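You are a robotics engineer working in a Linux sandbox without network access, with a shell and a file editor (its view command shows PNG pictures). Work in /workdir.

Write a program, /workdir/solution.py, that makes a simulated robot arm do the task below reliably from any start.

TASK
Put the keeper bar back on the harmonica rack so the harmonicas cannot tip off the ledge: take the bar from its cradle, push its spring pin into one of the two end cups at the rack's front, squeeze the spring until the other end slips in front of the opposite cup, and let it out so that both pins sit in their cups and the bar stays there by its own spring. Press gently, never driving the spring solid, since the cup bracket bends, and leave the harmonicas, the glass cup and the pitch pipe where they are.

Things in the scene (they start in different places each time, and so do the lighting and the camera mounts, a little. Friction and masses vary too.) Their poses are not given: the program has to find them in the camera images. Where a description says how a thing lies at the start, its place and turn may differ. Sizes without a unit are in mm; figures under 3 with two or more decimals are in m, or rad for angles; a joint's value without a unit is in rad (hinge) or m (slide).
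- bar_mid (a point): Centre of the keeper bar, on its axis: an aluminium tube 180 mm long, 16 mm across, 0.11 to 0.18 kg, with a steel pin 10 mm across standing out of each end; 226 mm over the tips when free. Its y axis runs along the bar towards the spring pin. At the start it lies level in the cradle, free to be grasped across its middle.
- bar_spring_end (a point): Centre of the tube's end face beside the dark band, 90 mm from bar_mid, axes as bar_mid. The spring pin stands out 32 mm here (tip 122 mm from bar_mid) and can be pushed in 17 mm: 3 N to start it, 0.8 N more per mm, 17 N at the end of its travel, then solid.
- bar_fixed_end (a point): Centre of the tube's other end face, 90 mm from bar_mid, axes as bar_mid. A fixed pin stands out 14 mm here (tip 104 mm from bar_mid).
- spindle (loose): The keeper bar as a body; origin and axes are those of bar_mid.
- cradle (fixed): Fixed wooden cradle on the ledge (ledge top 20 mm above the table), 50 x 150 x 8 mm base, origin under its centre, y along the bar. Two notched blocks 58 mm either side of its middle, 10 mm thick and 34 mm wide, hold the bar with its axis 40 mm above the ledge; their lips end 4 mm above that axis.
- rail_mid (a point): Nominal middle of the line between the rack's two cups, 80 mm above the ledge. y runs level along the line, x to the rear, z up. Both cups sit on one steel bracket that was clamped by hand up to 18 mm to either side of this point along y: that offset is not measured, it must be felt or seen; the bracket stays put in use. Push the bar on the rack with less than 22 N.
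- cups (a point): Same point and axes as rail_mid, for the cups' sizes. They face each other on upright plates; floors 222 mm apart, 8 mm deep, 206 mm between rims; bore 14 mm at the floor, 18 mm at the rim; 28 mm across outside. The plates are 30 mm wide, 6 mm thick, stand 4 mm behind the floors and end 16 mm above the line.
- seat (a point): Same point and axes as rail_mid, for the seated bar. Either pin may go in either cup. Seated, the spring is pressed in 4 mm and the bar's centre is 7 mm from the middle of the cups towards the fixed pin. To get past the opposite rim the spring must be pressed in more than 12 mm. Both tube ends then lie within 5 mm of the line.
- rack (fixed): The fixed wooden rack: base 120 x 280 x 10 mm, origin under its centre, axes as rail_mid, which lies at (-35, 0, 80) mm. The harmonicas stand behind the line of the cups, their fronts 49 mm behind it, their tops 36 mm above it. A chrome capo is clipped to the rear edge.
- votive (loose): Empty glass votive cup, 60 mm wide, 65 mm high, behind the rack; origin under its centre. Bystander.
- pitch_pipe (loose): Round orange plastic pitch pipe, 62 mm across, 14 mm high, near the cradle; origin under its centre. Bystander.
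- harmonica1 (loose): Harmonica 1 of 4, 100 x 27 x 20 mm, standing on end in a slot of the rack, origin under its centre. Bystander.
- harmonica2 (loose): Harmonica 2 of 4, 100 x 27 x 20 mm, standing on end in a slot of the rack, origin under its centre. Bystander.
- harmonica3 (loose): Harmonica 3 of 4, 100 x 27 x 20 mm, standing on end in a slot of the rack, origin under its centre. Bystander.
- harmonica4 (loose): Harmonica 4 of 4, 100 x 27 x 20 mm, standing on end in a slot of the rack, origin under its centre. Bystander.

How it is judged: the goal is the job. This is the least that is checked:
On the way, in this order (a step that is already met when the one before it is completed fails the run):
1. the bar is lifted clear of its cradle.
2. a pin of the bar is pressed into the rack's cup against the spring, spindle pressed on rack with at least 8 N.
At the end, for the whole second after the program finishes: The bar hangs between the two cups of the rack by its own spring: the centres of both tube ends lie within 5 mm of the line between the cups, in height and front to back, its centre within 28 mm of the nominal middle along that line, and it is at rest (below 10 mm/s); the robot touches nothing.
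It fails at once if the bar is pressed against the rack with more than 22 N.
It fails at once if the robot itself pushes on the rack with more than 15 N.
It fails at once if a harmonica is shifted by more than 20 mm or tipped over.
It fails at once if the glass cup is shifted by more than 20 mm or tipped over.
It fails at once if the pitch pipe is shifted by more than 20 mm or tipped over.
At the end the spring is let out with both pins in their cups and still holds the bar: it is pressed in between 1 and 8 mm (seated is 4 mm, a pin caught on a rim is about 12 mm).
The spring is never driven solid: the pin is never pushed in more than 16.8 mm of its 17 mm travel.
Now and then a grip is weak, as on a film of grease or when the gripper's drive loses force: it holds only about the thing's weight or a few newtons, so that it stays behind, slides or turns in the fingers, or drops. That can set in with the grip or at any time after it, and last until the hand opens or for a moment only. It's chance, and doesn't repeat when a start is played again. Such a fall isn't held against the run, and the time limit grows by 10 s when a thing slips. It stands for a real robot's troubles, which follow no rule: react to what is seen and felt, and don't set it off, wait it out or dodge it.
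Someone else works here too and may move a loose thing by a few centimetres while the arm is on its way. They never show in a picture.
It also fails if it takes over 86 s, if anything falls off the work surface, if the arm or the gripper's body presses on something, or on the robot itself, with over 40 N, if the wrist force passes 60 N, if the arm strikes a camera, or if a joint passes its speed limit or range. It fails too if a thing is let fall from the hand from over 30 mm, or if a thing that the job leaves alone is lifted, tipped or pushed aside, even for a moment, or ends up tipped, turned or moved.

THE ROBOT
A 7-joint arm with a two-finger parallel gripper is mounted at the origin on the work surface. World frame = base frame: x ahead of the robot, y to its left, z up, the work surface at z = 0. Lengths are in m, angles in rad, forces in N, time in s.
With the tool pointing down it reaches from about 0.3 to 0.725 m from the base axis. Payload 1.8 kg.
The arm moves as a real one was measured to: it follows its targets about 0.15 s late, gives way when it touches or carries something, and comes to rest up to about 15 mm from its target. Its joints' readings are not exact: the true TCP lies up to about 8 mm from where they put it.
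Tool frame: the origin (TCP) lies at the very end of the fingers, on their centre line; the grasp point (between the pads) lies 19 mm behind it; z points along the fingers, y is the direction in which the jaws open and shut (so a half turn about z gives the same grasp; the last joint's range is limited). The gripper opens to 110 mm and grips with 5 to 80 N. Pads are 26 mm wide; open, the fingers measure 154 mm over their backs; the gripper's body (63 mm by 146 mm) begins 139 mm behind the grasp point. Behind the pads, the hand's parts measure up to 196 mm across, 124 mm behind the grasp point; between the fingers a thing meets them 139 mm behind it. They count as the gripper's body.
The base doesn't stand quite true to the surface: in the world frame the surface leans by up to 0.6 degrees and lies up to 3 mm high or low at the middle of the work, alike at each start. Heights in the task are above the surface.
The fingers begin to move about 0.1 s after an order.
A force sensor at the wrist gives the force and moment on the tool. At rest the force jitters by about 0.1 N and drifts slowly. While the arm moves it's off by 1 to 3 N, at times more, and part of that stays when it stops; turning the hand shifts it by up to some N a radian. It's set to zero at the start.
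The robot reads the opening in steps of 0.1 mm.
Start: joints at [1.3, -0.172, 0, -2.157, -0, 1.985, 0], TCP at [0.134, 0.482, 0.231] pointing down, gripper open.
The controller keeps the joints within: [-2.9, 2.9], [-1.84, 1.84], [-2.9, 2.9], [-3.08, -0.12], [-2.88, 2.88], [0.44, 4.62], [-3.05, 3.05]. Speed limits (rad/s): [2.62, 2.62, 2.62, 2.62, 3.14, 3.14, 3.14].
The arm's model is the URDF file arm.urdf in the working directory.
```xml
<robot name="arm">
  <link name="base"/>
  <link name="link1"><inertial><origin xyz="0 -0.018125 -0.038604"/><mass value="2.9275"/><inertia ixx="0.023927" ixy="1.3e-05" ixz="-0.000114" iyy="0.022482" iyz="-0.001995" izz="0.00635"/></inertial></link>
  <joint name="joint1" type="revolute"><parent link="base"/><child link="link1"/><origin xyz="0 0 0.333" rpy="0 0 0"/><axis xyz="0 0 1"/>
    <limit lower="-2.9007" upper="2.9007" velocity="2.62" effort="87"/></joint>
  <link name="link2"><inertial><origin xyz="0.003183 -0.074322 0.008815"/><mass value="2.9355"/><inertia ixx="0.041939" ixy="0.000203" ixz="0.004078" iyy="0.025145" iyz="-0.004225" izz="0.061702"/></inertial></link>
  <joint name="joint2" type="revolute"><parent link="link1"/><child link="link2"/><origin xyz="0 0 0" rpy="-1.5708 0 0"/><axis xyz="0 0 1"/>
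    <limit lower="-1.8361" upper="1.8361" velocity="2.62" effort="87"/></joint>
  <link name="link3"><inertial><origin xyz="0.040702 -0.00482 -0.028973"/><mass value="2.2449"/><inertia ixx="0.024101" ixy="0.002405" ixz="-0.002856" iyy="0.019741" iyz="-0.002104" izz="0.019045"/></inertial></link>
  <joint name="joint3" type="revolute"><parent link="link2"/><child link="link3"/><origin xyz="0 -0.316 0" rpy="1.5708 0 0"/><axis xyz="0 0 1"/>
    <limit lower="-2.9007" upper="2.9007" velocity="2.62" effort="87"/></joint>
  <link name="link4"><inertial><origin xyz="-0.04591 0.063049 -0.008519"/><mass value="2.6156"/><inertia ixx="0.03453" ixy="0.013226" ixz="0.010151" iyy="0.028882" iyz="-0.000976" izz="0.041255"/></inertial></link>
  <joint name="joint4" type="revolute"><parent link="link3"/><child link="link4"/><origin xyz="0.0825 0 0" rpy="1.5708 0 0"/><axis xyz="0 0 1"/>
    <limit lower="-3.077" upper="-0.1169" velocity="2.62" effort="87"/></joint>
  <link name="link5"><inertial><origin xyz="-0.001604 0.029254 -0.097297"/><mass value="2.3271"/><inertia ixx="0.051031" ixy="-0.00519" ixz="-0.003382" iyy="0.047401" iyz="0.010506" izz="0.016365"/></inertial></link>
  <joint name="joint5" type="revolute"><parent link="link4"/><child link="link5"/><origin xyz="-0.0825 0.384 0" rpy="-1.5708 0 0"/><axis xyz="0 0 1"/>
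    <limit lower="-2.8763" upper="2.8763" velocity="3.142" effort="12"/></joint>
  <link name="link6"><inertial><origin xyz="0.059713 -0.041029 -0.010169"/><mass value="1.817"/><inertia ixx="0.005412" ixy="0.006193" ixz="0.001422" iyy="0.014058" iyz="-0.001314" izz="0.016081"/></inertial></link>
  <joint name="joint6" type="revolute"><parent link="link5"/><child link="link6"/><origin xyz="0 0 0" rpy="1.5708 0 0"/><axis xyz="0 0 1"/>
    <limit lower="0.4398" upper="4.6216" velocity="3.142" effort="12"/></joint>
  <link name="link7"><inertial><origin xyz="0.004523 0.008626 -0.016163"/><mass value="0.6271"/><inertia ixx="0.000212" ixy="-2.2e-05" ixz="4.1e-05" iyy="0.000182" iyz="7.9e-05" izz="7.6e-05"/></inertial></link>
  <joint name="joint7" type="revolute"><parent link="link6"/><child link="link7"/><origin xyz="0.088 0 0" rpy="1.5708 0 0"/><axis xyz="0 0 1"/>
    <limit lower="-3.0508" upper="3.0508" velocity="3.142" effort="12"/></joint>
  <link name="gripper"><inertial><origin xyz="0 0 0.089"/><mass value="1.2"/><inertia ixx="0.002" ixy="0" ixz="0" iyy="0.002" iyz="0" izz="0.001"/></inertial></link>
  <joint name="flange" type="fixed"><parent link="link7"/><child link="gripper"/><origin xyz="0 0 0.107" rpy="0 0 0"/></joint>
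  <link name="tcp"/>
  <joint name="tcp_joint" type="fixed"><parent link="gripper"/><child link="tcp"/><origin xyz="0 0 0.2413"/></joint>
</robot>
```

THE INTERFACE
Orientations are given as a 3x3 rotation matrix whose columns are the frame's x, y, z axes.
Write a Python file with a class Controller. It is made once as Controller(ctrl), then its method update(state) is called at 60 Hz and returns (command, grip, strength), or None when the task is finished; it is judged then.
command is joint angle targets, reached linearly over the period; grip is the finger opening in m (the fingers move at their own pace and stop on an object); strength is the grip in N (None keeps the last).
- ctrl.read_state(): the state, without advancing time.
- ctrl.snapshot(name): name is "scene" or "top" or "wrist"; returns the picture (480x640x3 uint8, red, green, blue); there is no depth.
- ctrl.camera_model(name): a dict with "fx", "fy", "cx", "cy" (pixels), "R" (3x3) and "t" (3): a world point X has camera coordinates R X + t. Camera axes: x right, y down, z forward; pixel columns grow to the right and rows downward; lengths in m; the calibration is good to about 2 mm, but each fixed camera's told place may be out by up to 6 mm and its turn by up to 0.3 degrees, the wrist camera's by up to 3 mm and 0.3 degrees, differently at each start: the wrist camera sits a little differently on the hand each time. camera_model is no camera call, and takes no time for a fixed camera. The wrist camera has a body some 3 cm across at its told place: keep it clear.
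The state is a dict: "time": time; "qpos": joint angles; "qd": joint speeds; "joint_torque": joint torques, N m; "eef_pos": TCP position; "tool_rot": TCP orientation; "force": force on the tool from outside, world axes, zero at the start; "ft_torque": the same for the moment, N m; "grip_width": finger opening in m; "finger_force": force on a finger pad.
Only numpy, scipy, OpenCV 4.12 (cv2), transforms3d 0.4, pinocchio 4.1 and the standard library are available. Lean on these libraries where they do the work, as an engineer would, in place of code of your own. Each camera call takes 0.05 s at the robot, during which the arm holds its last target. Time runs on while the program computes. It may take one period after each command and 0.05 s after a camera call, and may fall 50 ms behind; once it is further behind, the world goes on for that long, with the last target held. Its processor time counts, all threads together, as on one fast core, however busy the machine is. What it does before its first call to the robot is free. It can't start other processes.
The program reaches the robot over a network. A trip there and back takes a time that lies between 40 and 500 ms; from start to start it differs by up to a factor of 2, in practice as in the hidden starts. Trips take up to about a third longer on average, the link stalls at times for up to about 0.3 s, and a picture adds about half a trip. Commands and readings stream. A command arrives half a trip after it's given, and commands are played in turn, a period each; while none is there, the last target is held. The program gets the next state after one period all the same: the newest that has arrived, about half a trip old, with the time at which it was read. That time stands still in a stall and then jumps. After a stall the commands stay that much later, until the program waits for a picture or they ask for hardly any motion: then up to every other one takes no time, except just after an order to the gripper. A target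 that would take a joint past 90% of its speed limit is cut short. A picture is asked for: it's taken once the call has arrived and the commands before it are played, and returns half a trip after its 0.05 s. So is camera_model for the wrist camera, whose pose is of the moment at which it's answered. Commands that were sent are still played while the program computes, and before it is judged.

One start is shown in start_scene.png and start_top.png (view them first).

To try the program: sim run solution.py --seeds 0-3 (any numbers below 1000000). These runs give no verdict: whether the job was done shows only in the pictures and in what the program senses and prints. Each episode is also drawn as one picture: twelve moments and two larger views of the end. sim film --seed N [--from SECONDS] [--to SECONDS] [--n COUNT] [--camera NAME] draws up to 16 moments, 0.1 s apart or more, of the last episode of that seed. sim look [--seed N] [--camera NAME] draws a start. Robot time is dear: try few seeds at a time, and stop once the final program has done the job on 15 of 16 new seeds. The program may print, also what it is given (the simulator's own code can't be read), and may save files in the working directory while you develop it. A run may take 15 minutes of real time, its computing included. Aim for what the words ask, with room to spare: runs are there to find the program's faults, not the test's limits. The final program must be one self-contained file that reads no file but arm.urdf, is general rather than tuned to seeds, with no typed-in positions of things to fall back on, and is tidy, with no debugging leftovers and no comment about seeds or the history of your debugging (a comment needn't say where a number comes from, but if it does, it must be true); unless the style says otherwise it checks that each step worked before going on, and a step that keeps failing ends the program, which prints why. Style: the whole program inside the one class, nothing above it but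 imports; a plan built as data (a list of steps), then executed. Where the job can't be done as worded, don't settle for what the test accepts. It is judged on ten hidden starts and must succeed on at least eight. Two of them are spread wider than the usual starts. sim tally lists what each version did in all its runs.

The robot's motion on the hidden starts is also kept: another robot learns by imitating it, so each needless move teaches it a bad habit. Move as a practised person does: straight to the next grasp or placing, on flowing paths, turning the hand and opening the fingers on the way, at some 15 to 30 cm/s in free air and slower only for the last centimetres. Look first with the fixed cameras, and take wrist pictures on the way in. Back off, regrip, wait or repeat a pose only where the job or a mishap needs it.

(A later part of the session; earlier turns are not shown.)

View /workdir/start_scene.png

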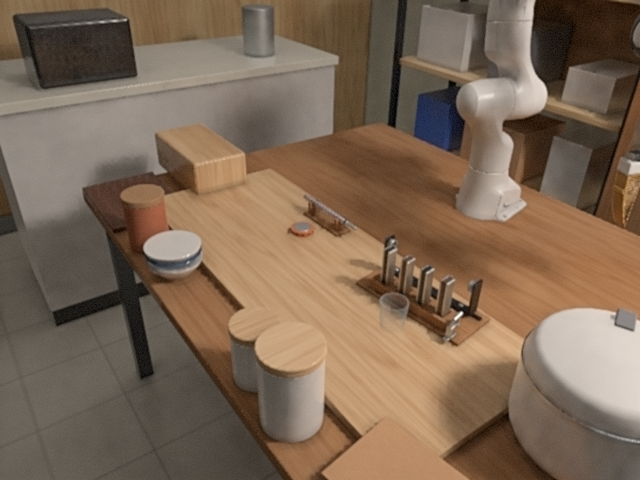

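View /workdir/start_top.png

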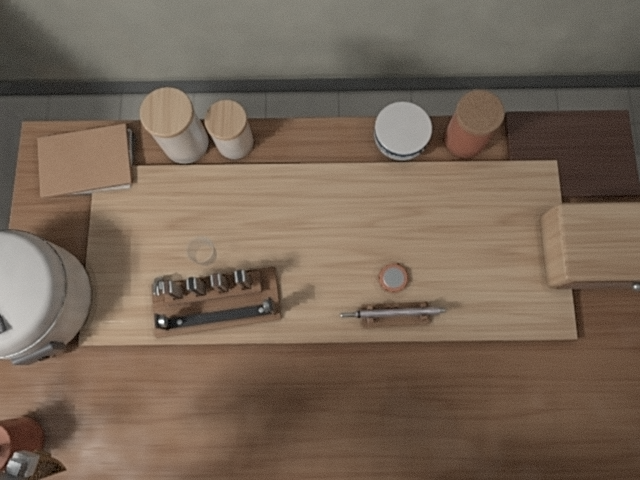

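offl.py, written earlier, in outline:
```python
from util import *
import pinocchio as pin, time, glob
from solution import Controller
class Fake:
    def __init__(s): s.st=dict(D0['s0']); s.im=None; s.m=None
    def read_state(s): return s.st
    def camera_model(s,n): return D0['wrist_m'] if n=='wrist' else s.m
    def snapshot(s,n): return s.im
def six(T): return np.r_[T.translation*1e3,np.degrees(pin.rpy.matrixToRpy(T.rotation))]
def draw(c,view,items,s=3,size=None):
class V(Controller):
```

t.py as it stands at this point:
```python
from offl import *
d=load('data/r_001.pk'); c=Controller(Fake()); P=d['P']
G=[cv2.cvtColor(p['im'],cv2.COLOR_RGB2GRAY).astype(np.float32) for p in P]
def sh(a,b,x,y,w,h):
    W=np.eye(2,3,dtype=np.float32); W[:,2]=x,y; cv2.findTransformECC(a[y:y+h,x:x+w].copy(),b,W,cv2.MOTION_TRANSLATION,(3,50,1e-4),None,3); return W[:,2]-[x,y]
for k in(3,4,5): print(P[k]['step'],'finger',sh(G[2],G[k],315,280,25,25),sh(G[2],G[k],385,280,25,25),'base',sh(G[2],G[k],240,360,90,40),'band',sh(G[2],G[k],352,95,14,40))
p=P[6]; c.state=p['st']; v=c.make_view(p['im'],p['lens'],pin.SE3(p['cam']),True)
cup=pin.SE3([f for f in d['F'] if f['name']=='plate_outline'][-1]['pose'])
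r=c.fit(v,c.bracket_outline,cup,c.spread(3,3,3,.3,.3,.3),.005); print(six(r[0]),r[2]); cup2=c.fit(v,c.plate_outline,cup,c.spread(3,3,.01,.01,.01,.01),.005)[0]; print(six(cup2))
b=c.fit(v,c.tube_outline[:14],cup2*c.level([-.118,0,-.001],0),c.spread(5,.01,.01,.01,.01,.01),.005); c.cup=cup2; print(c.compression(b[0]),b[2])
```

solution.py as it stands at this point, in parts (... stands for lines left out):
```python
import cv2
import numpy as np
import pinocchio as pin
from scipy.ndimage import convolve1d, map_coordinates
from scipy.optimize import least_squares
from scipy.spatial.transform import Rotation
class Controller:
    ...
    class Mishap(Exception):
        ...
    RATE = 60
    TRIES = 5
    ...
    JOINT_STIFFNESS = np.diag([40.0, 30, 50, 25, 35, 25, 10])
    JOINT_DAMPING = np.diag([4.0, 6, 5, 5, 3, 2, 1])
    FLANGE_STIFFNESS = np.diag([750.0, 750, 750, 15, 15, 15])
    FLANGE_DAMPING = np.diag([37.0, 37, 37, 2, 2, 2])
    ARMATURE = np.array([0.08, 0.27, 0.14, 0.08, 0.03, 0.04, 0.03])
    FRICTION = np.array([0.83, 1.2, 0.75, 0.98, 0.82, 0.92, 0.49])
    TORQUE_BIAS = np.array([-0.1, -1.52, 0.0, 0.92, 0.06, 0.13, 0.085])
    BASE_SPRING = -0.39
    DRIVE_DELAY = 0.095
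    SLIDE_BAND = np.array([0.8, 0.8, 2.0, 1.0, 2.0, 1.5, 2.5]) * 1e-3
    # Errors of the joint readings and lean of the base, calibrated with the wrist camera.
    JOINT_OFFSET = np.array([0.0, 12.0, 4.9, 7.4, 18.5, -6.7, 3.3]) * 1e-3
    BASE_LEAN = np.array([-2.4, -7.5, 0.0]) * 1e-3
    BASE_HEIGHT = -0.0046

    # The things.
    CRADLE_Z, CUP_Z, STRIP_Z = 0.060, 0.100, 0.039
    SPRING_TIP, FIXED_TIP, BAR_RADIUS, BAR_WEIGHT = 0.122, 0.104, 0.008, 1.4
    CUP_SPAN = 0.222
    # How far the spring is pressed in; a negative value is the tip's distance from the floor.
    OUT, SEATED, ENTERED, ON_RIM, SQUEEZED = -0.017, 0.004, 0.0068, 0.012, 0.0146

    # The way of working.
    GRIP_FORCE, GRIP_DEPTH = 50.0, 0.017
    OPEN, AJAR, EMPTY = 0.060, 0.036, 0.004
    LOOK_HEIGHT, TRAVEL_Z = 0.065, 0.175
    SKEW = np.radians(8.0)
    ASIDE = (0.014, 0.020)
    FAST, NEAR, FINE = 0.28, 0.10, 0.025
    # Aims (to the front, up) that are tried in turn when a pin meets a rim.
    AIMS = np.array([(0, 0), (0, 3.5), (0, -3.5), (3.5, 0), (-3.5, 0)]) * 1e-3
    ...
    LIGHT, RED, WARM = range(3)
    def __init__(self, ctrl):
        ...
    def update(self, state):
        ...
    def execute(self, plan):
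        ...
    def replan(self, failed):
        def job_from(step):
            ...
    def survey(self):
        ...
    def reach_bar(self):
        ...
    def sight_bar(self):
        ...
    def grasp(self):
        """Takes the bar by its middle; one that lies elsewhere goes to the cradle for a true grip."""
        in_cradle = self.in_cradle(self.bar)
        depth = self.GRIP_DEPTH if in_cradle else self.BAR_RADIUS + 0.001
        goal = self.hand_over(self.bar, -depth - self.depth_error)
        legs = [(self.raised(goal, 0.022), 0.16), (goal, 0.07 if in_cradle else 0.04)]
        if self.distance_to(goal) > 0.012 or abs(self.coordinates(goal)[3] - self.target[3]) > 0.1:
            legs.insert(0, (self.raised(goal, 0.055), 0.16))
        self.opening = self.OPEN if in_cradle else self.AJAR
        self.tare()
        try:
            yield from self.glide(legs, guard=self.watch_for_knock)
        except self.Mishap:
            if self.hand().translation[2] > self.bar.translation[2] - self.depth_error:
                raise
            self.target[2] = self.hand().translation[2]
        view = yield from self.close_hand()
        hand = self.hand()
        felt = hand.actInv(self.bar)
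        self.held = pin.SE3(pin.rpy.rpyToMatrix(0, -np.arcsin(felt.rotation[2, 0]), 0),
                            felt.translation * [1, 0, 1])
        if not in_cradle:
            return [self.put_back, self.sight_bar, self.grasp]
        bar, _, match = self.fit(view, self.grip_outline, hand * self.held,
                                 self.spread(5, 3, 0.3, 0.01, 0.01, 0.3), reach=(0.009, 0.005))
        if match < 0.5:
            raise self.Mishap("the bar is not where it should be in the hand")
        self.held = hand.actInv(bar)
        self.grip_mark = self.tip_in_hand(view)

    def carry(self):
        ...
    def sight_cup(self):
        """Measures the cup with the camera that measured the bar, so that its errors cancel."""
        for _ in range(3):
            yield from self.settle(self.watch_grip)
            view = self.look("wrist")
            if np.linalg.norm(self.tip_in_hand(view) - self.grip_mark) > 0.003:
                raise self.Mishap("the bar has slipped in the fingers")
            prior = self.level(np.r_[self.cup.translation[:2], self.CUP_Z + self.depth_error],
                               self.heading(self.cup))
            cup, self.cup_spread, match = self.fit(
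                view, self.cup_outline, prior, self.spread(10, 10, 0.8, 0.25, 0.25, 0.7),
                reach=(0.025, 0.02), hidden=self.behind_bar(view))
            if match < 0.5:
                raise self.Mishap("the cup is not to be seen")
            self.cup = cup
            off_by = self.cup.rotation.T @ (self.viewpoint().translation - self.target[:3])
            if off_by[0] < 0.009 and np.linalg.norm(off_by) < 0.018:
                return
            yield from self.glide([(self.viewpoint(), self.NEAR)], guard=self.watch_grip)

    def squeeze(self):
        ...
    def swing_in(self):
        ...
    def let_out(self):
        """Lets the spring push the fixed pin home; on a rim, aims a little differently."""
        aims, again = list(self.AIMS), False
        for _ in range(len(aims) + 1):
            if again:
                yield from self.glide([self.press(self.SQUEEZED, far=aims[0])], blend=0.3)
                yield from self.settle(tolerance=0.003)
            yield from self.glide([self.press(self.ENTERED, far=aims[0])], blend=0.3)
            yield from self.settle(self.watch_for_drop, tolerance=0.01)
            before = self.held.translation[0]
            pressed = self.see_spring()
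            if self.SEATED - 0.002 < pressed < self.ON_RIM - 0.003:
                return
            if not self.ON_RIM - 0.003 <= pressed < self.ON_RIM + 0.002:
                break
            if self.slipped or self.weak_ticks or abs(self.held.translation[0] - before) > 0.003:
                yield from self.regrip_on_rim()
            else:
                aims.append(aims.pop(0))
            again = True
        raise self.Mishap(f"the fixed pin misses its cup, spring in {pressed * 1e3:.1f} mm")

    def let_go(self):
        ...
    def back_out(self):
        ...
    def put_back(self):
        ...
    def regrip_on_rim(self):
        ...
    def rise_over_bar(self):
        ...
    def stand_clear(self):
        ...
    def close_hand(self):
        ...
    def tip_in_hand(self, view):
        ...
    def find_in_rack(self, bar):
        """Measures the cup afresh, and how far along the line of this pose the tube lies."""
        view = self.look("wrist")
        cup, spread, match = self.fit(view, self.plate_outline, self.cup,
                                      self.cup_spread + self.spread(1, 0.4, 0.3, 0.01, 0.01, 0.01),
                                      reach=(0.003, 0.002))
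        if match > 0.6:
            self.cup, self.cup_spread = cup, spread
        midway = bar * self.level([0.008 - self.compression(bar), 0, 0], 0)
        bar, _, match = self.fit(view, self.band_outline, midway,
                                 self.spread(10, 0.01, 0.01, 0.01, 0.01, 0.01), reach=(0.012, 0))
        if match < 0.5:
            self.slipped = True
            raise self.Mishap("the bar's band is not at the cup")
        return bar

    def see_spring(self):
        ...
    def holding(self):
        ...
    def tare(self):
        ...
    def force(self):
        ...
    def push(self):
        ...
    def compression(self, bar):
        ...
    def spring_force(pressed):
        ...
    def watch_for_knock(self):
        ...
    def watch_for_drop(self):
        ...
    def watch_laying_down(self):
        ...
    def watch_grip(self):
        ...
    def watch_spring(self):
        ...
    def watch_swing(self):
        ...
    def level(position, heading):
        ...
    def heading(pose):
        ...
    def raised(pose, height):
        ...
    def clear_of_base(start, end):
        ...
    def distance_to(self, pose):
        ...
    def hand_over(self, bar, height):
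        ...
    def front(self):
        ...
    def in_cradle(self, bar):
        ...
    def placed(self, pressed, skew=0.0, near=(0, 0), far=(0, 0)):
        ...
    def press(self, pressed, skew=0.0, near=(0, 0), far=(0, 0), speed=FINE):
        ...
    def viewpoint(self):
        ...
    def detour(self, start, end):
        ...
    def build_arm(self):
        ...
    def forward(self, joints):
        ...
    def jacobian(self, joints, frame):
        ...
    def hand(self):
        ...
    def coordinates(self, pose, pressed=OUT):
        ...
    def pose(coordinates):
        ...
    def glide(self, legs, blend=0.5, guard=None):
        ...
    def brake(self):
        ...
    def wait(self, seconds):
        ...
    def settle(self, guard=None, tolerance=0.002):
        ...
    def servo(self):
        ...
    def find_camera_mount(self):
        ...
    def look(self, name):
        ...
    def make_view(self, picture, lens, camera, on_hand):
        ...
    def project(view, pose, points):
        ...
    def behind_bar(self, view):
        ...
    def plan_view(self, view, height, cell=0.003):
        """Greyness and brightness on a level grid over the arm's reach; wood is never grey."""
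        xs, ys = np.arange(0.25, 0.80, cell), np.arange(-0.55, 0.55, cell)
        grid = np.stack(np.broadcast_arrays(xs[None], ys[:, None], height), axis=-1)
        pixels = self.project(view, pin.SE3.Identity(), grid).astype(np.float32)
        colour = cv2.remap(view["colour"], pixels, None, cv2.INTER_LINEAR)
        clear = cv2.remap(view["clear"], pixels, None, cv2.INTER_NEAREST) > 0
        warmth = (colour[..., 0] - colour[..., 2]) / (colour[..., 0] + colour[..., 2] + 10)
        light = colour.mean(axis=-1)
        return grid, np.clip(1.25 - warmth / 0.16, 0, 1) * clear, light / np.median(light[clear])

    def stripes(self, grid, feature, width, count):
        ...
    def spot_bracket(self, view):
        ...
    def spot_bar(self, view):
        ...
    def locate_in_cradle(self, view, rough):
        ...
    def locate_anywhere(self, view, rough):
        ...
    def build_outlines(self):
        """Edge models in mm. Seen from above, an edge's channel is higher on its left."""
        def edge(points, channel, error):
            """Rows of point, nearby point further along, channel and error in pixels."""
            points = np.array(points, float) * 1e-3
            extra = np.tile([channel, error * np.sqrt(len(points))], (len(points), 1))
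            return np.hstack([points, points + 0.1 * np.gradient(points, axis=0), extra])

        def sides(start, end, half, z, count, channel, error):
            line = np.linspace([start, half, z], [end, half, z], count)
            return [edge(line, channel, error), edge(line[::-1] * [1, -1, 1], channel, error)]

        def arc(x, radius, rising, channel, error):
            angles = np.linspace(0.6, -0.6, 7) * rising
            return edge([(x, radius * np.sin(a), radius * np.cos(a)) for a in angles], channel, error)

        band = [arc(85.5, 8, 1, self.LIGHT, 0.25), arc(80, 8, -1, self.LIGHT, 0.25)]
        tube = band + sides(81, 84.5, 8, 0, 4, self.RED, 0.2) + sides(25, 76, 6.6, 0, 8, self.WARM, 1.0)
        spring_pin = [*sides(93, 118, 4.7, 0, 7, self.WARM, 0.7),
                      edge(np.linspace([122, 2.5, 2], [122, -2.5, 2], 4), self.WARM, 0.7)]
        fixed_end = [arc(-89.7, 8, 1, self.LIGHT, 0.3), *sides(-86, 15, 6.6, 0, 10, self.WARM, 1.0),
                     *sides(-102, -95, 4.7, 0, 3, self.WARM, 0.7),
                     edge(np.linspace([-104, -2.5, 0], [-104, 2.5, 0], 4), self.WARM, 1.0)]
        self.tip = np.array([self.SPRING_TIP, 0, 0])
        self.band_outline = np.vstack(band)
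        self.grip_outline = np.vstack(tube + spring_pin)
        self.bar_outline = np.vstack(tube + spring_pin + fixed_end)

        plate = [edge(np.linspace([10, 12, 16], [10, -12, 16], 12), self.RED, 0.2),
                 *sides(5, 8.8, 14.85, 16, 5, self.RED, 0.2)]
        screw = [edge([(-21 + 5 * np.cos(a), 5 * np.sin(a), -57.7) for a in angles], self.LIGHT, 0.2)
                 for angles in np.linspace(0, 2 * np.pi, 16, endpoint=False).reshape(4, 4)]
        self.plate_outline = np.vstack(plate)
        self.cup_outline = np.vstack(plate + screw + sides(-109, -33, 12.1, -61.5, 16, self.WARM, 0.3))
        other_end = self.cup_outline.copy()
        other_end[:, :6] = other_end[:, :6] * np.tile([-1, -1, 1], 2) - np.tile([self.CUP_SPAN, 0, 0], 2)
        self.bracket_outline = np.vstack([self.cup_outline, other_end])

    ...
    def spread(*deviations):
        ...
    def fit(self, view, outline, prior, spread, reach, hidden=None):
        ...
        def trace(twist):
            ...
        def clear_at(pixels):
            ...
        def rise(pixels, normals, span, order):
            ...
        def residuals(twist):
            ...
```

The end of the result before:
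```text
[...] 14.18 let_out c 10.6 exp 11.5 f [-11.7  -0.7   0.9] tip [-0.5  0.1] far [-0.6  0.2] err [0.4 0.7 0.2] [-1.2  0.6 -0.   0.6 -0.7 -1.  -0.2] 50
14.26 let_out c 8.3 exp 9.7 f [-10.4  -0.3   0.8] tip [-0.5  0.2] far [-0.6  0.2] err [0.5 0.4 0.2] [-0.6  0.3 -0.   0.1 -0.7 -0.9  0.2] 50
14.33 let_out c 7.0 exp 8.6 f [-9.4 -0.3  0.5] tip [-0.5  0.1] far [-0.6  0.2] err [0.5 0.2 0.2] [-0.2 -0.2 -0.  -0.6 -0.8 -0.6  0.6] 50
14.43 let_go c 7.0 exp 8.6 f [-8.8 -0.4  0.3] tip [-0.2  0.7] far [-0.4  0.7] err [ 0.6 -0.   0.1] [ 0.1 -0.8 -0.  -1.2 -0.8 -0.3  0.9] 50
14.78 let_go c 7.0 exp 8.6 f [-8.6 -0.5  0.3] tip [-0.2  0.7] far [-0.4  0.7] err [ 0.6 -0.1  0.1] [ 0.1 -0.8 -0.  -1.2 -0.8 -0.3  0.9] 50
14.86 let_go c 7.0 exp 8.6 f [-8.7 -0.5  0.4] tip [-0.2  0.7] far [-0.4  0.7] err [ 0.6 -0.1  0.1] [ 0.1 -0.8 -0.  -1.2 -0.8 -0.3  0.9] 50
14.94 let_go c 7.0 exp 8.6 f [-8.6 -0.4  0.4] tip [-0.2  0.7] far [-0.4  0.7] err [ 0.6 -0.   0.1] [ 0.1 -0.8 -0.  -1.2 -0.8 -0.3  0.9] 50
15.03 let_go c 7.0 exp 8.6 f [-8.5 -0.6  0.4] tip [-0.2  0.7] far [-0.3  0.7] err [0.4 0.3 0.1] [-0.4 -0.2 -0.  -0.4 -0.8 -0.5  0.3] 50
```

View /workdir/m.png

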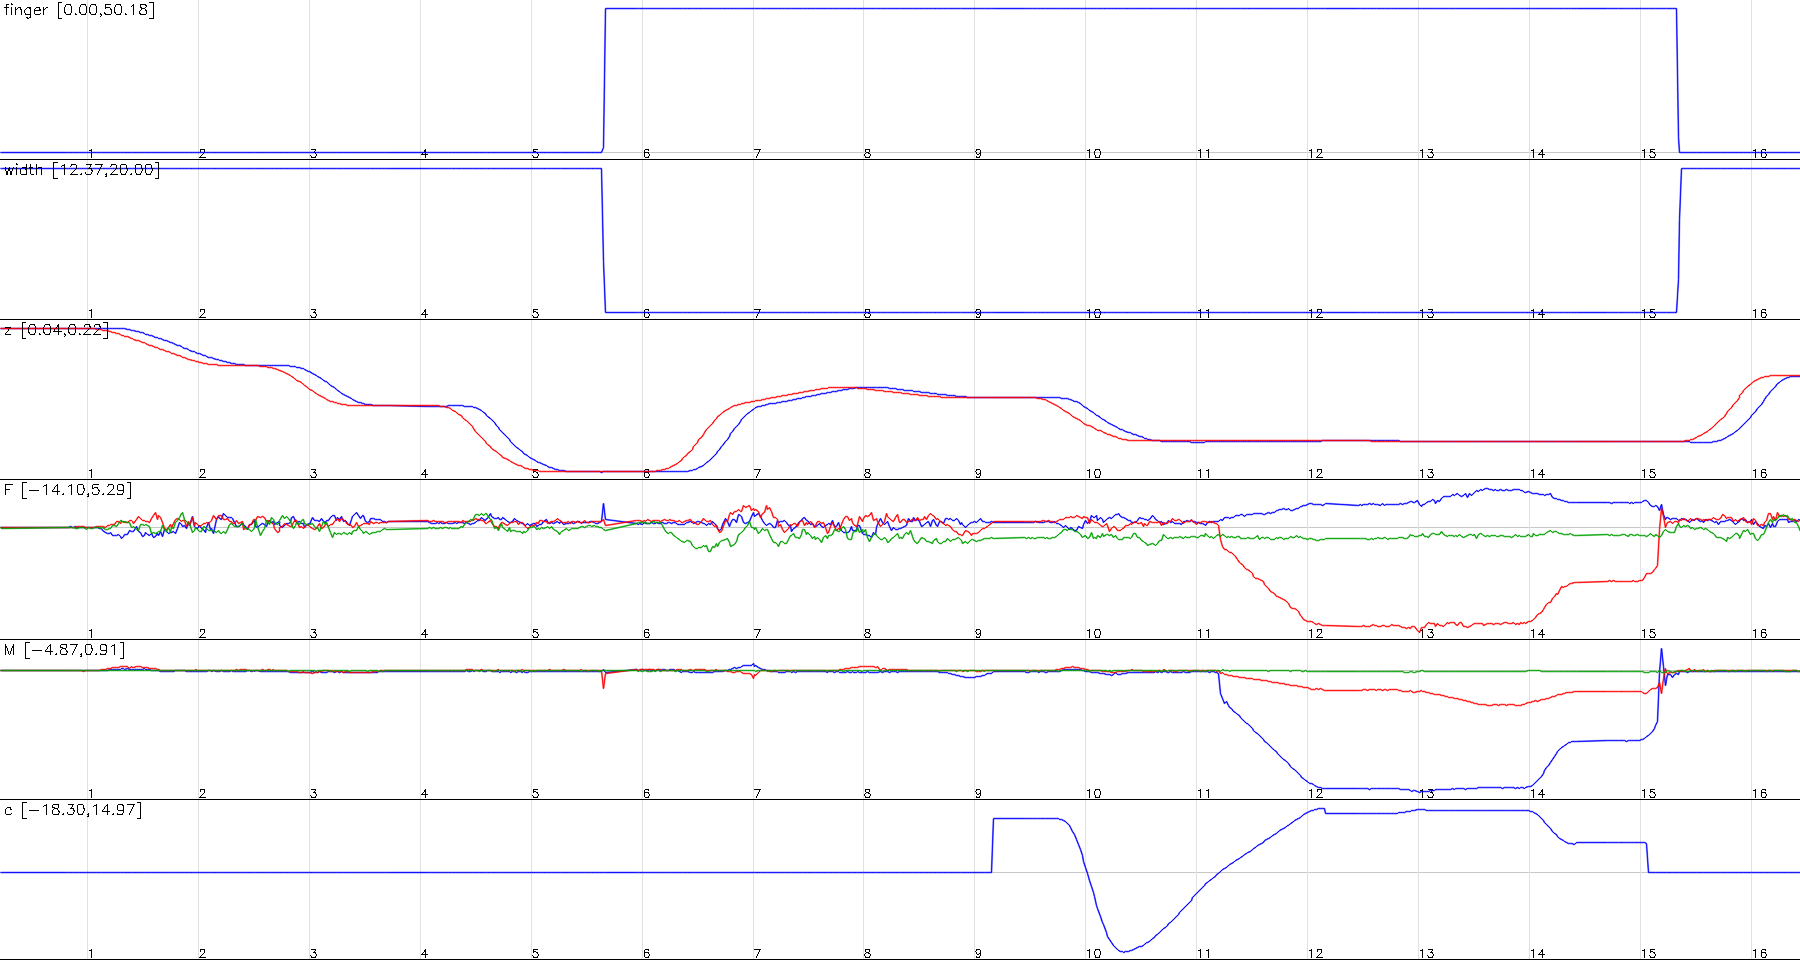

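```bash
cd /workdir; cat > t.py <<'E'
from offl import *
import sys
c=Controller(Fake())
for n in map(int,sys.argv[1:]):
    d=load(f'data/r_{n:03d}.pk'); P=d['P']; F=d['F']
    k=[i for i,p in enumerate(P) if p['step']=='let_go']
    if not k: continue
    p=P[k[-1]]; c.state=p['st']; v=c.make_view(p['im'],p['lens'],pin.SE3(p['cam']),True)
    zb=[f for f in F if f['name']=='bar_outline' and P[f['pic']]['on_hand']][0]['pose']
    cup=pin.SE3([f for f in F if f['name']=='cup_outline'][-1]['pose']); lv=c.level(np.r_[cup.translation[:2],zb[2,3]+.04],c.heading(cup))
    o=c.bracket_outline; N=len(o)//2; ends=np.vstack([o[:22],o[N:N+22]]); ends[12:22,7]*=4; ends[34:,7]*=4
    r=c.fit(v,ends,lv,c.spread(3,3,4,.01,.01,.6),(.004,.003))
    o=c.bar_outline; b=c.fit(v,np.vstack([o[:14],o[len(c.grip_outline):][:7]]),lv*c.level([-.118,0,0],0),c.spread(3,.5,4,.01,.01,.1),(.004,0))
    print(n,'bar',zb[:3,3]*1e3,'cupxy',cup.translation[:2]*1e3,'cupfit dz %.1f'%((cup.translation[2]-lv.translation[2])*1e3),'plates',six(lv.actInv(r[0]))[[0,1,2,5]],'%.2f'%r[2],'bar dz %.1f'%((b[0].translation[2]-lv.translation[2])*1e3),'%.2f'%b[2])
E
python t.py 1 2 3 4
```

```text
1 bar [ 605.84 -191.06   58.2 ] cupxy [537.31 266.41] cupfit dz 0.7 plates [ 0.05 -0.43 -0.23 -0.  ] 1.00 bar dz -0.6 1.00
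2 bar [ 571.61 -114.67   56.3 ] cupxy [530.68 281.48] cupfit dz 0.4 plates [ 0.01 -0.21  0.28  0.11] 1.04 bar dz 1.1 0.95
3 bar [599.19 292.79  60.1 ] cupxy [494.11 -45.32] cupfit dz -1.4 plates [ 0.35 -0.04 -2.39  0.11] 0.96 bar dz -4.4 1.00
4 bar [616.55 192.62  58.27] cupxy [ 574.32 -107.09] cupfit dz -0.2 plates [ 0.33 -0.01 -1.57  0.15] 0.85 bar dz 2.4 1.00
```

```bash
cd /workdir; cat > touch.py <<'E'

import pickle
Base=Controller
class Controller(Base):
    def __init__(s,c):
        super().__init__(c); s.running=s.go(); s.out=[]
    def go(s):
        s.opening=0.004
        for x,y in((.44,.36),(.55,.38),(.66,.3),(.43,0),(.66,-.01),(.54,-.06),(.44,-.33),(.6,-.38)):
            g=s.level([x,y,.026],np.pi/2); up=s.raised(s.pose(s.target),max(0,.17-s.target[2]))
            yield from s.glide([(up,.25),(s.raised(g,.145),.3),(g,.2)]); yield from s.settle(); s.tare(); R=[]
            try: yield from s.glide([(s.raised(g,-.014),.009)],blend=.2,guard=lambda:(R.append((s.hand().translation[2],s.force()[2],*s.state['qpos'])),s.force()[2]>4 and s.watch_for_drop()))
            except s.Mishap: pass
            R=np.array(R); k=(R[:,1]>1)&(R[:,1]<2.5); print(x,y,'%.2f'%(R[k,0].mean()*1e3),'%.2f'%(R[-1,0]*1e3)); s.out.append(R[k].mean(0))
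        yield from s.glide([(s.raised(g,.05),.2)]); pickle.dump(s.out,open('/workdir/data/touch.pk','wb'))
E
cat solution.py touch.py > dev2.py; sim run dev2.py --seeds 0
```

```text
seed 0: ran (38.87 s)
  peaks (forces smoothed over 0.04 s; joint_speed as a share of its limit): {'wrist_N': 6.46, 'joint_speed': 0.56}
  printed:
    0.44 0.36 15.67 15.56
    0.55 0.38 15.48 15.40
    0.66 0.3 15.44 15.36
    0.43 0 16.25 16.08
    0.66 -0.01 15.49 15.40
    0.54 -0.06 15.70 15.68
    0.44 -0.33 15.60 15.50
    0.6 -0.38 15.22 15.19
seed 0 drawn, picture: /workdir/pics/film_12_0.png
1 run
```

```bash
cd /workdir; python - <<'E'
s=open('solution.py').read()
def R(a,b):
    global s
    assert s.count(a)==1,(s.count(a),a); s=s.replace(a,b)
R("self.spread(10, 10, 0.8, 0.25, 0.25, 0.7)","self.spread(10, 10, 0.2, 0.25, 0.25, 0.7)")
R("self.spread(1, 0.4, 0.3, 0.01, 0.01, 0.01)","self.spread(1, 0.4, 0.01, 0.01, 0.01, 0.01)")
R("*sides(5, 8.8, 14.85, 16, 5, self.RED, 0.2)","*sides(5, 8.8, 14.85, 16, 5, self.RED, 0.3)")
R("GRIP_FORCE, GRIP_DEPTH = 50.0, 0.017","GRIP_FORCE, GRIP_DEPTH, PINCH_DEPTH = 50.0, 0.018, 0.0125")
R("self.BAR_RADIUS + 0.001","self.PINCH_DEPTH")
R("SPRING_TIP, FIXED_TIP, BAR_RADIUS, BAR_WEIGHT = 0.122, 0.104, 0.008, 1.4","SPRING_TIP, FIXED_TIP, BAR_WEIGHT = 0.122, 0.104, 1.4")
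R("0.012, 0.0146","0.012, 0.0145")
open('solution.py','w').write(s)
E
cat > fault.py <<'E'

Base2=Controller
class Controller(Base2):
    TRIES=3
    on=False; done=False; n=0
    def update(s,st):
        step=s.L[-1]['step'] if s.L else ''
        if step==WHEN[0]: s.n+=1
        if not s.done and s.n>=WHEN[1]*60: s.on=s.done=True; s.t0=len(s.L); print('FAULT',FAULT,st['time'])
        if s.on and FAULT=='grease' and st['finger_force']>1: st=dict(st,finger_force=50.)
        if s.on and FAULT=='cupz': s.cup=s.raised(s.cup,-.0065); s.on=False
        if s.on and FAULT=='far': s.held=s.held*s.level([.107,0,0],0)*pin.SE3(pin.rpy.rpyToMatrix(0,.028,0),np.zeros(3))*s.level([-.107,0,0],0); s.on=False
        r=super().update(st)
        if r is None: return r
        if s.on and s.opening>0: s.on=False
        if s.on and FAULT=='drop':
            if len(s.L)-s.t0<20: return r[0],.022,r[2]
            s.on=False
        if s.on and FAULT in('grease','weak'): return r[0],r[1],5
        return r
E
cat > ft.sh <<'E'
(cat solution.py wrap.py; echo "FAULT='$1'; WHEN=('$2',$3)"; cat fault.py) > dev_$1_$2.py; sim run dev_$1_$2.py --seeds $4
E
sh ft.sh drop carry 1.4 4; sh ft.sh grease sight_cup 0.01 5
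```

```text
seed 4: ran (39.02 s, 0.97 s of it while the program computed)
  peaks (forces smoothed over 0.04 s; joint_speed as a share of its limit): {'wrist_N': 14.83, 'joint_speed': 0.27}
  printed:
    lag 0.253
    tip [1.218e+02 1.000e-01 1.240e+01]
    FAULT drop 9.1167
    9.6 s, carry: the grip has gone weak
    tip [1.22e+02 1.00e-01 1.20e+01]
    tip [1.219e+02 1.000e-01 1.200e+01]
    33.0 seen c=14.2 F= [-14.    1.6   0. ]
    35.3 seen c=8.0 F= [-8.8 -0.4  0.2]
    final c=4.8
    The bar is seated in both cups.
    /workdir/data/r_005.pk
seed 4 drawn, picture: /workdir/pics/film_13_4.png
1 run
seed 5: ran (33.43 s, 1.38 s of it while the program computed)
  peaks (forces smoothed over 0.04 s; joint_speed as a share of its limit): {'wrist_N': 14.9, 'joint_speed': 0.33}
  printed:
    lag 0.245
    tip [122.1  -0.5  12.8]
    FAULT grease 9.0
    tip [122.3  -0.4  11.3]
    12.0 s, squeeze: the bar slides in the fingers
    tip [122.3  -0.6  11.2]
    tip [122.4  -0.4  10.6]
    27.7 seen c=14.1 F= [-14.4   2.2   0.1]
    30.0 seen c=7.0 F= [-9.   1.2  0.1]
    final c=4.2
    The bar is seated in both cups.
    /workdir/data/r_006.pk
seed 5 drawn, picture: /workdir/pics/film_14_5.png
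1 run
```

```bash
cd /workdir; python rep.py 5 sf | cut -c1-900; sim film --seed 4 --from 8.5 --to 27 --n 12 --camera top; python rep.py 6 sl 14 | cut -c1-110 | awk 'NR==1||NR>22'
```

View /workdir/m.png

```text
[('survey', 0.2), ('reach_bar', 0.3), ('sight_bar', 4.5), ('grasp', 5.1), ('carry', 7.7), ('stand_clear', 9.8), ('survey', 12.8), ('reach_bar', 12.9), ('sight_bar', 15.8), ('grasp', 16.0), ('put_back', 18.8), ('sight_bar', 24.3), ('grasp', 24.5), ('carry', 26.8), ('sight_cup', 29.3), ('squeeze', 29.5), ('swing_in', 32.7), ('let_out', 34.1), ('let_go', 35.0), ('', 37.1)]
0.6 survey bracket_outline [619.  313.6  97.9  -0.   -0.1  75.4] d [-17.    1.7  -2.1  -0.   -0.1   0.4] m 0.82 qd 0.004
0.6 survey bar_outline [ 612.4 -120.2   59.5   -0.    -0.    67.2] d [ 1.4 -0.5 -0.5 -0.  -0.   1.2] m 0.95 qd 0.004
5.7 sight_bar bar_outline [ 618.5 -117.5   55.2    0.     0.    67.6] d [ 4.9 -4.6 -4.8  0.   0.   0.4] m 0.85 qd 0.004
7.7 grasp grip_outline [ 618.4 -117.4   55.2    0.1    0.    67.7] d [-0.  -0.  -0.1  0.   0.   0.1] m 0.90 qd 0.004
7.7 grasp grip_outline [ 618.5 -117.4   55.1    0.1    0.5   67.7] d [ 0.  -0.1 -0.1 -0.   0.5 -0. ] m 0.90 qd 0.004
13.2 survey bar_outline [271.7 149.5   7.7   0.    0.   72.3] d [ -4.4   1.4 -31.3   0.    0.    0.3] m 0.90 qd 0.008
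16.3 sight_bar bar_outline [268.5 148.6  59.4  -0.   -0.   73.2] d [-1.9  2.8 -0.6 -0.  -0.   0.8] m 0.39 qd 0.007
16.3 sight_bar bar_outline [273.2 150.3  10.2   0.    2.2  72.6] d [  1.1  -1.1 -17.8   0.    2.2   0.2] m 0.76 qd 0.007
16.3 sight_bar bar_outline [273.7 150.4   4.6   0.    0.6  72.8] d [ 1.5 -1.6 -3.4  0.   0.6  0.5] m 0.84 qd 0.007
16.3 sight_bar bar_outline [271.6 149.6  34.4  -0.    5.9  72.3] d [  0.1   0.1 -10.6  -0.    5.9  -0. ] m 0.58 qd 0.007
16.3 sight_bar bar_outline [269.4 149.1  53.4   0.    3.9  72.9] d [-1.1  2.1 -6.6  0.   3.9  0.6] m 0.48 qd 0.007
16.3 sight_bar bar_outline [271.5 150.2  36.6  -0.    9.9  72.1] d [ 0.9  0.4 -3.3 -0.   3.1 -0.2] m 0.55 qd 0.007
16.3 sight_bar bar_outline [274.5 150.5   6.   -0.1  -3.7  73.5] d [ -2.3  -2.3 -34.    0.    3.2   1.2] m 0.71 qd 0.007
16.3 sight_bar bar_outline [270.7 150.9  58.8  -0.1  15.7  71.9] d [ 1.3  1.4 -0.9  0.  -0.3 -0.4] m 0.52 qd 0.007
16.3 sight_bar bar_outline [275.6 160.3  52.5   0.  -16.8  72.3] d [  9.   -0.4 -10.4   0.   -0.7  -0.1] m 0.42 qd 0.007
24.8 sight_bar bar_outline [ 617.9 -116.5   55.3    0.     0.    67.4] d [ 0.6  0.9 -4.7  0.   0.  -0.2] m 0.83 qd 0.006
26.8 grasp grip_outline [ 617.8 -116.2   55.2    0.1    0.    67.5] d [ 0.3  0.1 -0.1  0.   0.   0. ] m 0.90 qd 0.003
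26.8 grasp grip_outline [ 617.9 -116.2   55.1    0.1    0.6   67.5] d [ 0.  -0.1 -0.1 -0.   0.6 -0. ] m 0.90 qd 0.003
29.8 sight_cup grip_outline [542.9 221.5 152.9  -0.1   0.6  67.4] d [-0.1 -0.   0.1 -0.   0.7 -0. ] m 0.90 qd 0.004
29.8 sight_cup cup_outline [621.3 317.2  95.3   0.1  -0.1  75.8] d [-0.1  3.9  0.   0.1 -0.1  0.4] m 0.98 qd 0.004
33.0 squeeze plate_outline [622.1 318.1  95.3   0.1  -0.1  75.8] d [ 1.  -0.6  0.   0.   0.  -0. ] m 0.87 qd 0.004
33.0 squeeze band_outline [581.5 218.4  95.3  -0.1  -0.1  67.8] d [ 6.2 -0.  -0.  -0.  -0.   0. ] m 1.00 qd 0.004
35.3 let_out plate_outline [621.8 317.2  95.3   0.1  -0.1  75.9] d [-0.9  0.2  0.   0.  -0.   0.1] m 1.00 qd 0.004
35.3 let_out band_outline [594.5 206.5  94.6   0.2   0.1  76. ] d [-0. -0.  0.  0. -0.  0.] m 1.00 qd 0.004
37.5 let_go plate_outline [621.2 316.4  95.3   0.1  -0.1  75.9] d [-0.9  0.3  0.   0.  -0.   0. ] m 1.00 qd 0.003
37.5 let_go band_outline [592.9 202.7  95.3   0.    0.   75.8] d [-3.2  0.  -0.   0.   0.   0. ] m 1.00 qd 0.003
picture: /workdir/pics/part_0_4.png
[('survey', 0.2), ('reach_bar', 0.2), ('sight_bar', 3.7), ('grasp', 3.9), ('carry', 6.3), ('sight_cup', 9.0), 
11.28 squeeze c -0.2 exp 0.9 f [ 0.  -0.1 -0.3] tip [2.4 0.1] far [31.7 -0.1] err [-0.3  0.  -0. ] [ 0.7 -0.1 
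11.38 squeeze c 1.2 exp 3.9 f [-4.   0.6 -0.3] tip [2.1 0.1] far [31.4 -0.2] err [-0.2 -0.  -0.1] [ 0.7 -0.4 -
11.46 squeeze c 2.7 exp 5.1 f [-5.2  0.8  0. ] tip [1.8 0.1] far [31.1 -0.1] err [-0.1  0.1 -0. ] [ 0.5 -0.4 -
11.53 squeeze c 4.3 exp 6.4 f [-6.2  0.7  0.1] tip [1.5 0.1] far [30.8 -0.1] err [0.  0.3 0. ] [ 0.  -0.3 -0.1
11.62 squeeze c 5.9 exp 7.7 f [-7.   0.7  0.3] tip [1.3 0.2] far [30.5 -0. ] err [0.1 0.4 0.1] [-0.4 -0.3 -0.1
11.71 squeeze c 7.4 exp 8.9 f [-8.6  1.1  0.2] tip [1.  0.2] far [30.3  0. ] err [0.2 0.6 0.1] [-0.8 -0.2 -0.1
11.78 squeeze c 8.8 exp 10.1 f [-8.5  1.4  0. ] tip [0.8 0.3] far [30.1  0.1] err [0.2 0.6 0.2] [-0.8 -0.  -0.
11.88 squeeze c 11.3 exp 12.1 f [-9.   0.8  0.3] tip [0.5 0.4] far [29.6  0.2] err [0.6 1.6 0.3] [-3.2  0.  -0
11.96 squeeze c 14.1 exp 14.3 f [-8.3  1.   0.2] tip [0.1 0.5] far [29.1  0.3] err [1.  3.  0.4] [-6.3 -0.  -0
```

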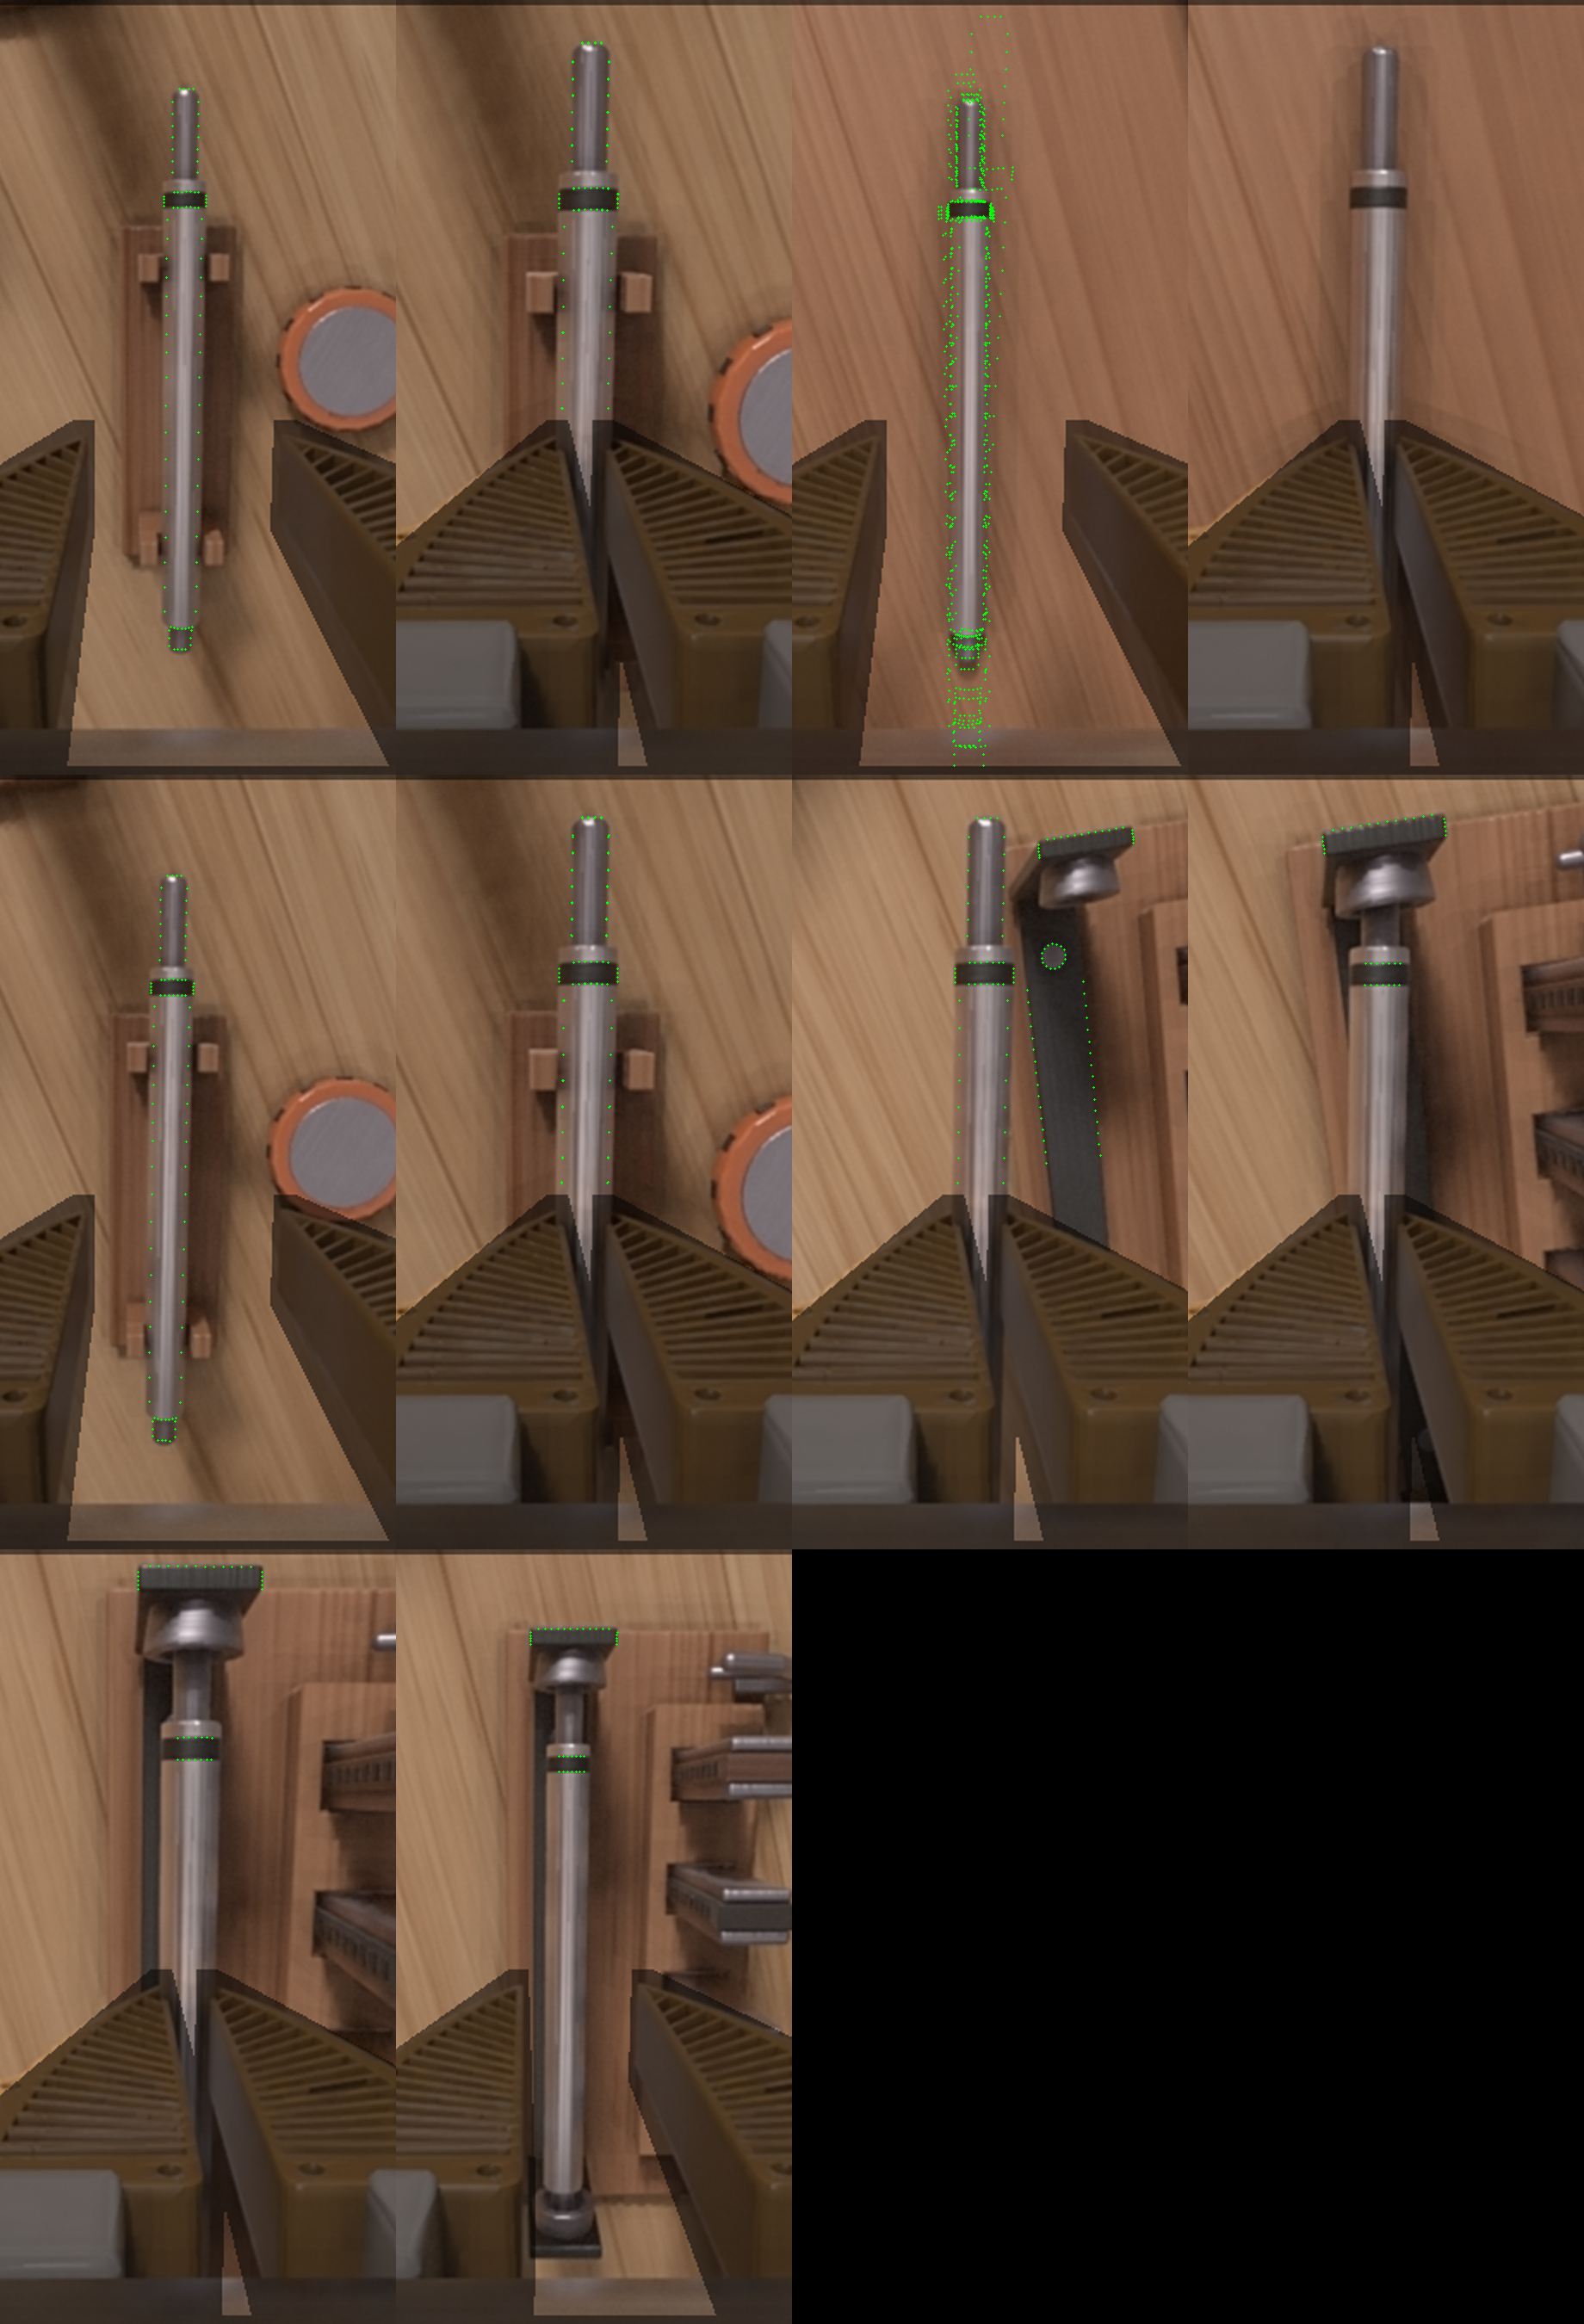

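```bash
cd /workdir; python - <<'E'
s=open('solution.py').read()
def R(a,b):
    global s
    assert s.count(a)==1,(s.count(a),a); s=s.replace(a,b)
R("BASE_HEIGHT = -0.0046","BASE_HEIGHT = -0.0016")
R("50.0, 0.018, 0.0125","50.0, 0.016, 0.0095")
R("0.0068","0.0064")
R("if self.SEATED - 0.002 < pressed < self.ON_RIM - 0.003:","if self.SEATED - 0.002 < pressed < self.ON_RIM - 0.002:")
R("if not self.ON_RIM - 0.003 <= pressed < self.ON_RIM + 0.002:","if abs(pressed - self.ON_RIM) > 0.002:")
R("np.arange(0.25, 0.80, cell)","np.arange(0.20, 0.80, cell)")
open('solution.py','w').write(s)
s=open('fault.py').read()
s=s.replace("""        if s.on and FAULT=='cupz': s.cup=s.raised(s.cup,-.0065); s.on=False
""","").replace("""        if s.on and FAULT=='far': s.held=s.held*s.level([.107,0,0],0)*pin.SE3(pin.rpy.rpyToMatrix(0,.028,0),np.zeros(3))*s.level([-.107,0,0],0); s.on=False
""","")
s+='''    def squeeze(s):
        if FAULT=='cupz': s.cup=s.raised(s.cup,-.0065)
        if FAULT=='far' and not s.done: s.done=True; s.held=s.held*s.level([.107,0,0],0)*pin.SE3(pin.rpy.rpyToMatrix(0,.028,0),np.zeros(3))*s.level([-.107,0,0],0)
        yield from super().squeeze()
'''
open('fault.py','w').write(s)
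E
sh ft.sh cupz x 0 6;  sh ft.sh far x 0 7; sh ft.sh weak swing_in 0.55 8; sh ft.sh drop squeeze 2.2 9
```

```text
seed 6: stopped at 40.23 s: the force at the wrist passed 60 N (40.23 s, 1.12 s of it while the program computed)
  peaks (forces smoothed over 0.04 s; joint_speed as a share of its limit): {'wrist_N': 60.15, 'joint_speed': 0.27}
  printed:
    lag 0.295
    FAULT cupz 0.3
    tip [122.1  -0.7  18. ]
    7.8 s, carry: the grip has gone weak
    13.5 s: the grip is weak, gripping again
    tip [122.   -0.4  17.8]
    tip [121.9  -0.4  17.6]
    19.9 s, squeeze: the spring pin met the rim
    tip [122.   -0.6  17.4]
    25.5 seen c=12.4 F= [-14.1   1.8   0.9]
    27.9 seen c=10.0 F= [-5.8  0.8  0.1]
    final c=10.2
    30.1 s, let_go: the bar did not stay seated
seed 6 drawn, picture: /workdir/pics/film_15_6.png
1 run
seed 7: ran (18.27 s, 0.57 s of it while the program computed)
  peaks (forces smoothed over 0.04 s; joint_speed as a share of its limit): {'wrist_N': 14.71, 'joint_speed': 0.31}
  printed:
    lag 0.220
    FAULT far 0.1917
    tip [122.4   0.8  17.2]
    tip [122.4   0.9  16.9]
    12.6 seen c=14.4 F= [-14.4   1.3  -0.2]
    14.8 seen c=7.2 F= [-8.3 -0.4 -0.4]
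    final c=4.2
    The bar is seated in both cups.
    /workdir/data/r_007.pk
seed 7 drawn, picture: /workdir/pics/film_16_7.png
1 run
seed 8: ran (36.24 s, 0.67 s of it while the program computed)
  peaks (forces smoothed over 0.04 s; joint_speed as a share of its limit): {'wrist_N': 14.56, 'joint_speed': 0.33}
  printed:
    lag 0.212
    tip [122.1   0.7  17.4]
    tip [122.1   0.7  17.3]
    13.1 seen c=14.8 F= [-14.    1.6  -0.2]
    FAULT weak 13.6083
    13.7 s, swing_in: the bar slides in the fingers
    tip [122.    1.3  16.8]
    tip [121.9   1.3  16.8]
    30.7 seen c=14.7 F= [-14.3   1.7  -0. ]
    32.8 seen c=6.7 F= [-8.2 -0.1 -0. ]
    final c=3.9
    The bar is seated in both cups.
    /workdir/data/r_008.pk
seed 8 drawn, picture: /workdir/pics/film_17_8.png
1 run
seed 9: ran (46.32 s, 1.1 s of it while the program computed)
  peaks (forces smoothed over 0.04 s; joint_speed as a share of its limit): {'wrist_N': 14.67, 'joint_speed': 0.32}
  printed:
    lag 0.228
    tip [121.7  -0.7  17.6]
    tip [121.7  -0.8  17.2]
    FAULT drop 11.3583
    11.6 s, squeeze: the bar slides in the fingers
    13.3 s, put_back: the bar is not in the hand
    tip [121.9  -0.7  16.6]
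    tip [121.9  -0.8  16.4]
    40.6 seen c=13.8 F= [-14.2   1.7  -0.1]
    42.8 seen c=6.4 F= [-8.1 -0.2 -0.3]
    final c=4.0
    The bar is seated in both cups.
    /workdir/data/r_009.pk
seed 9 drawn, picture: /workdir/pics/film_18_9.png
1 run
```

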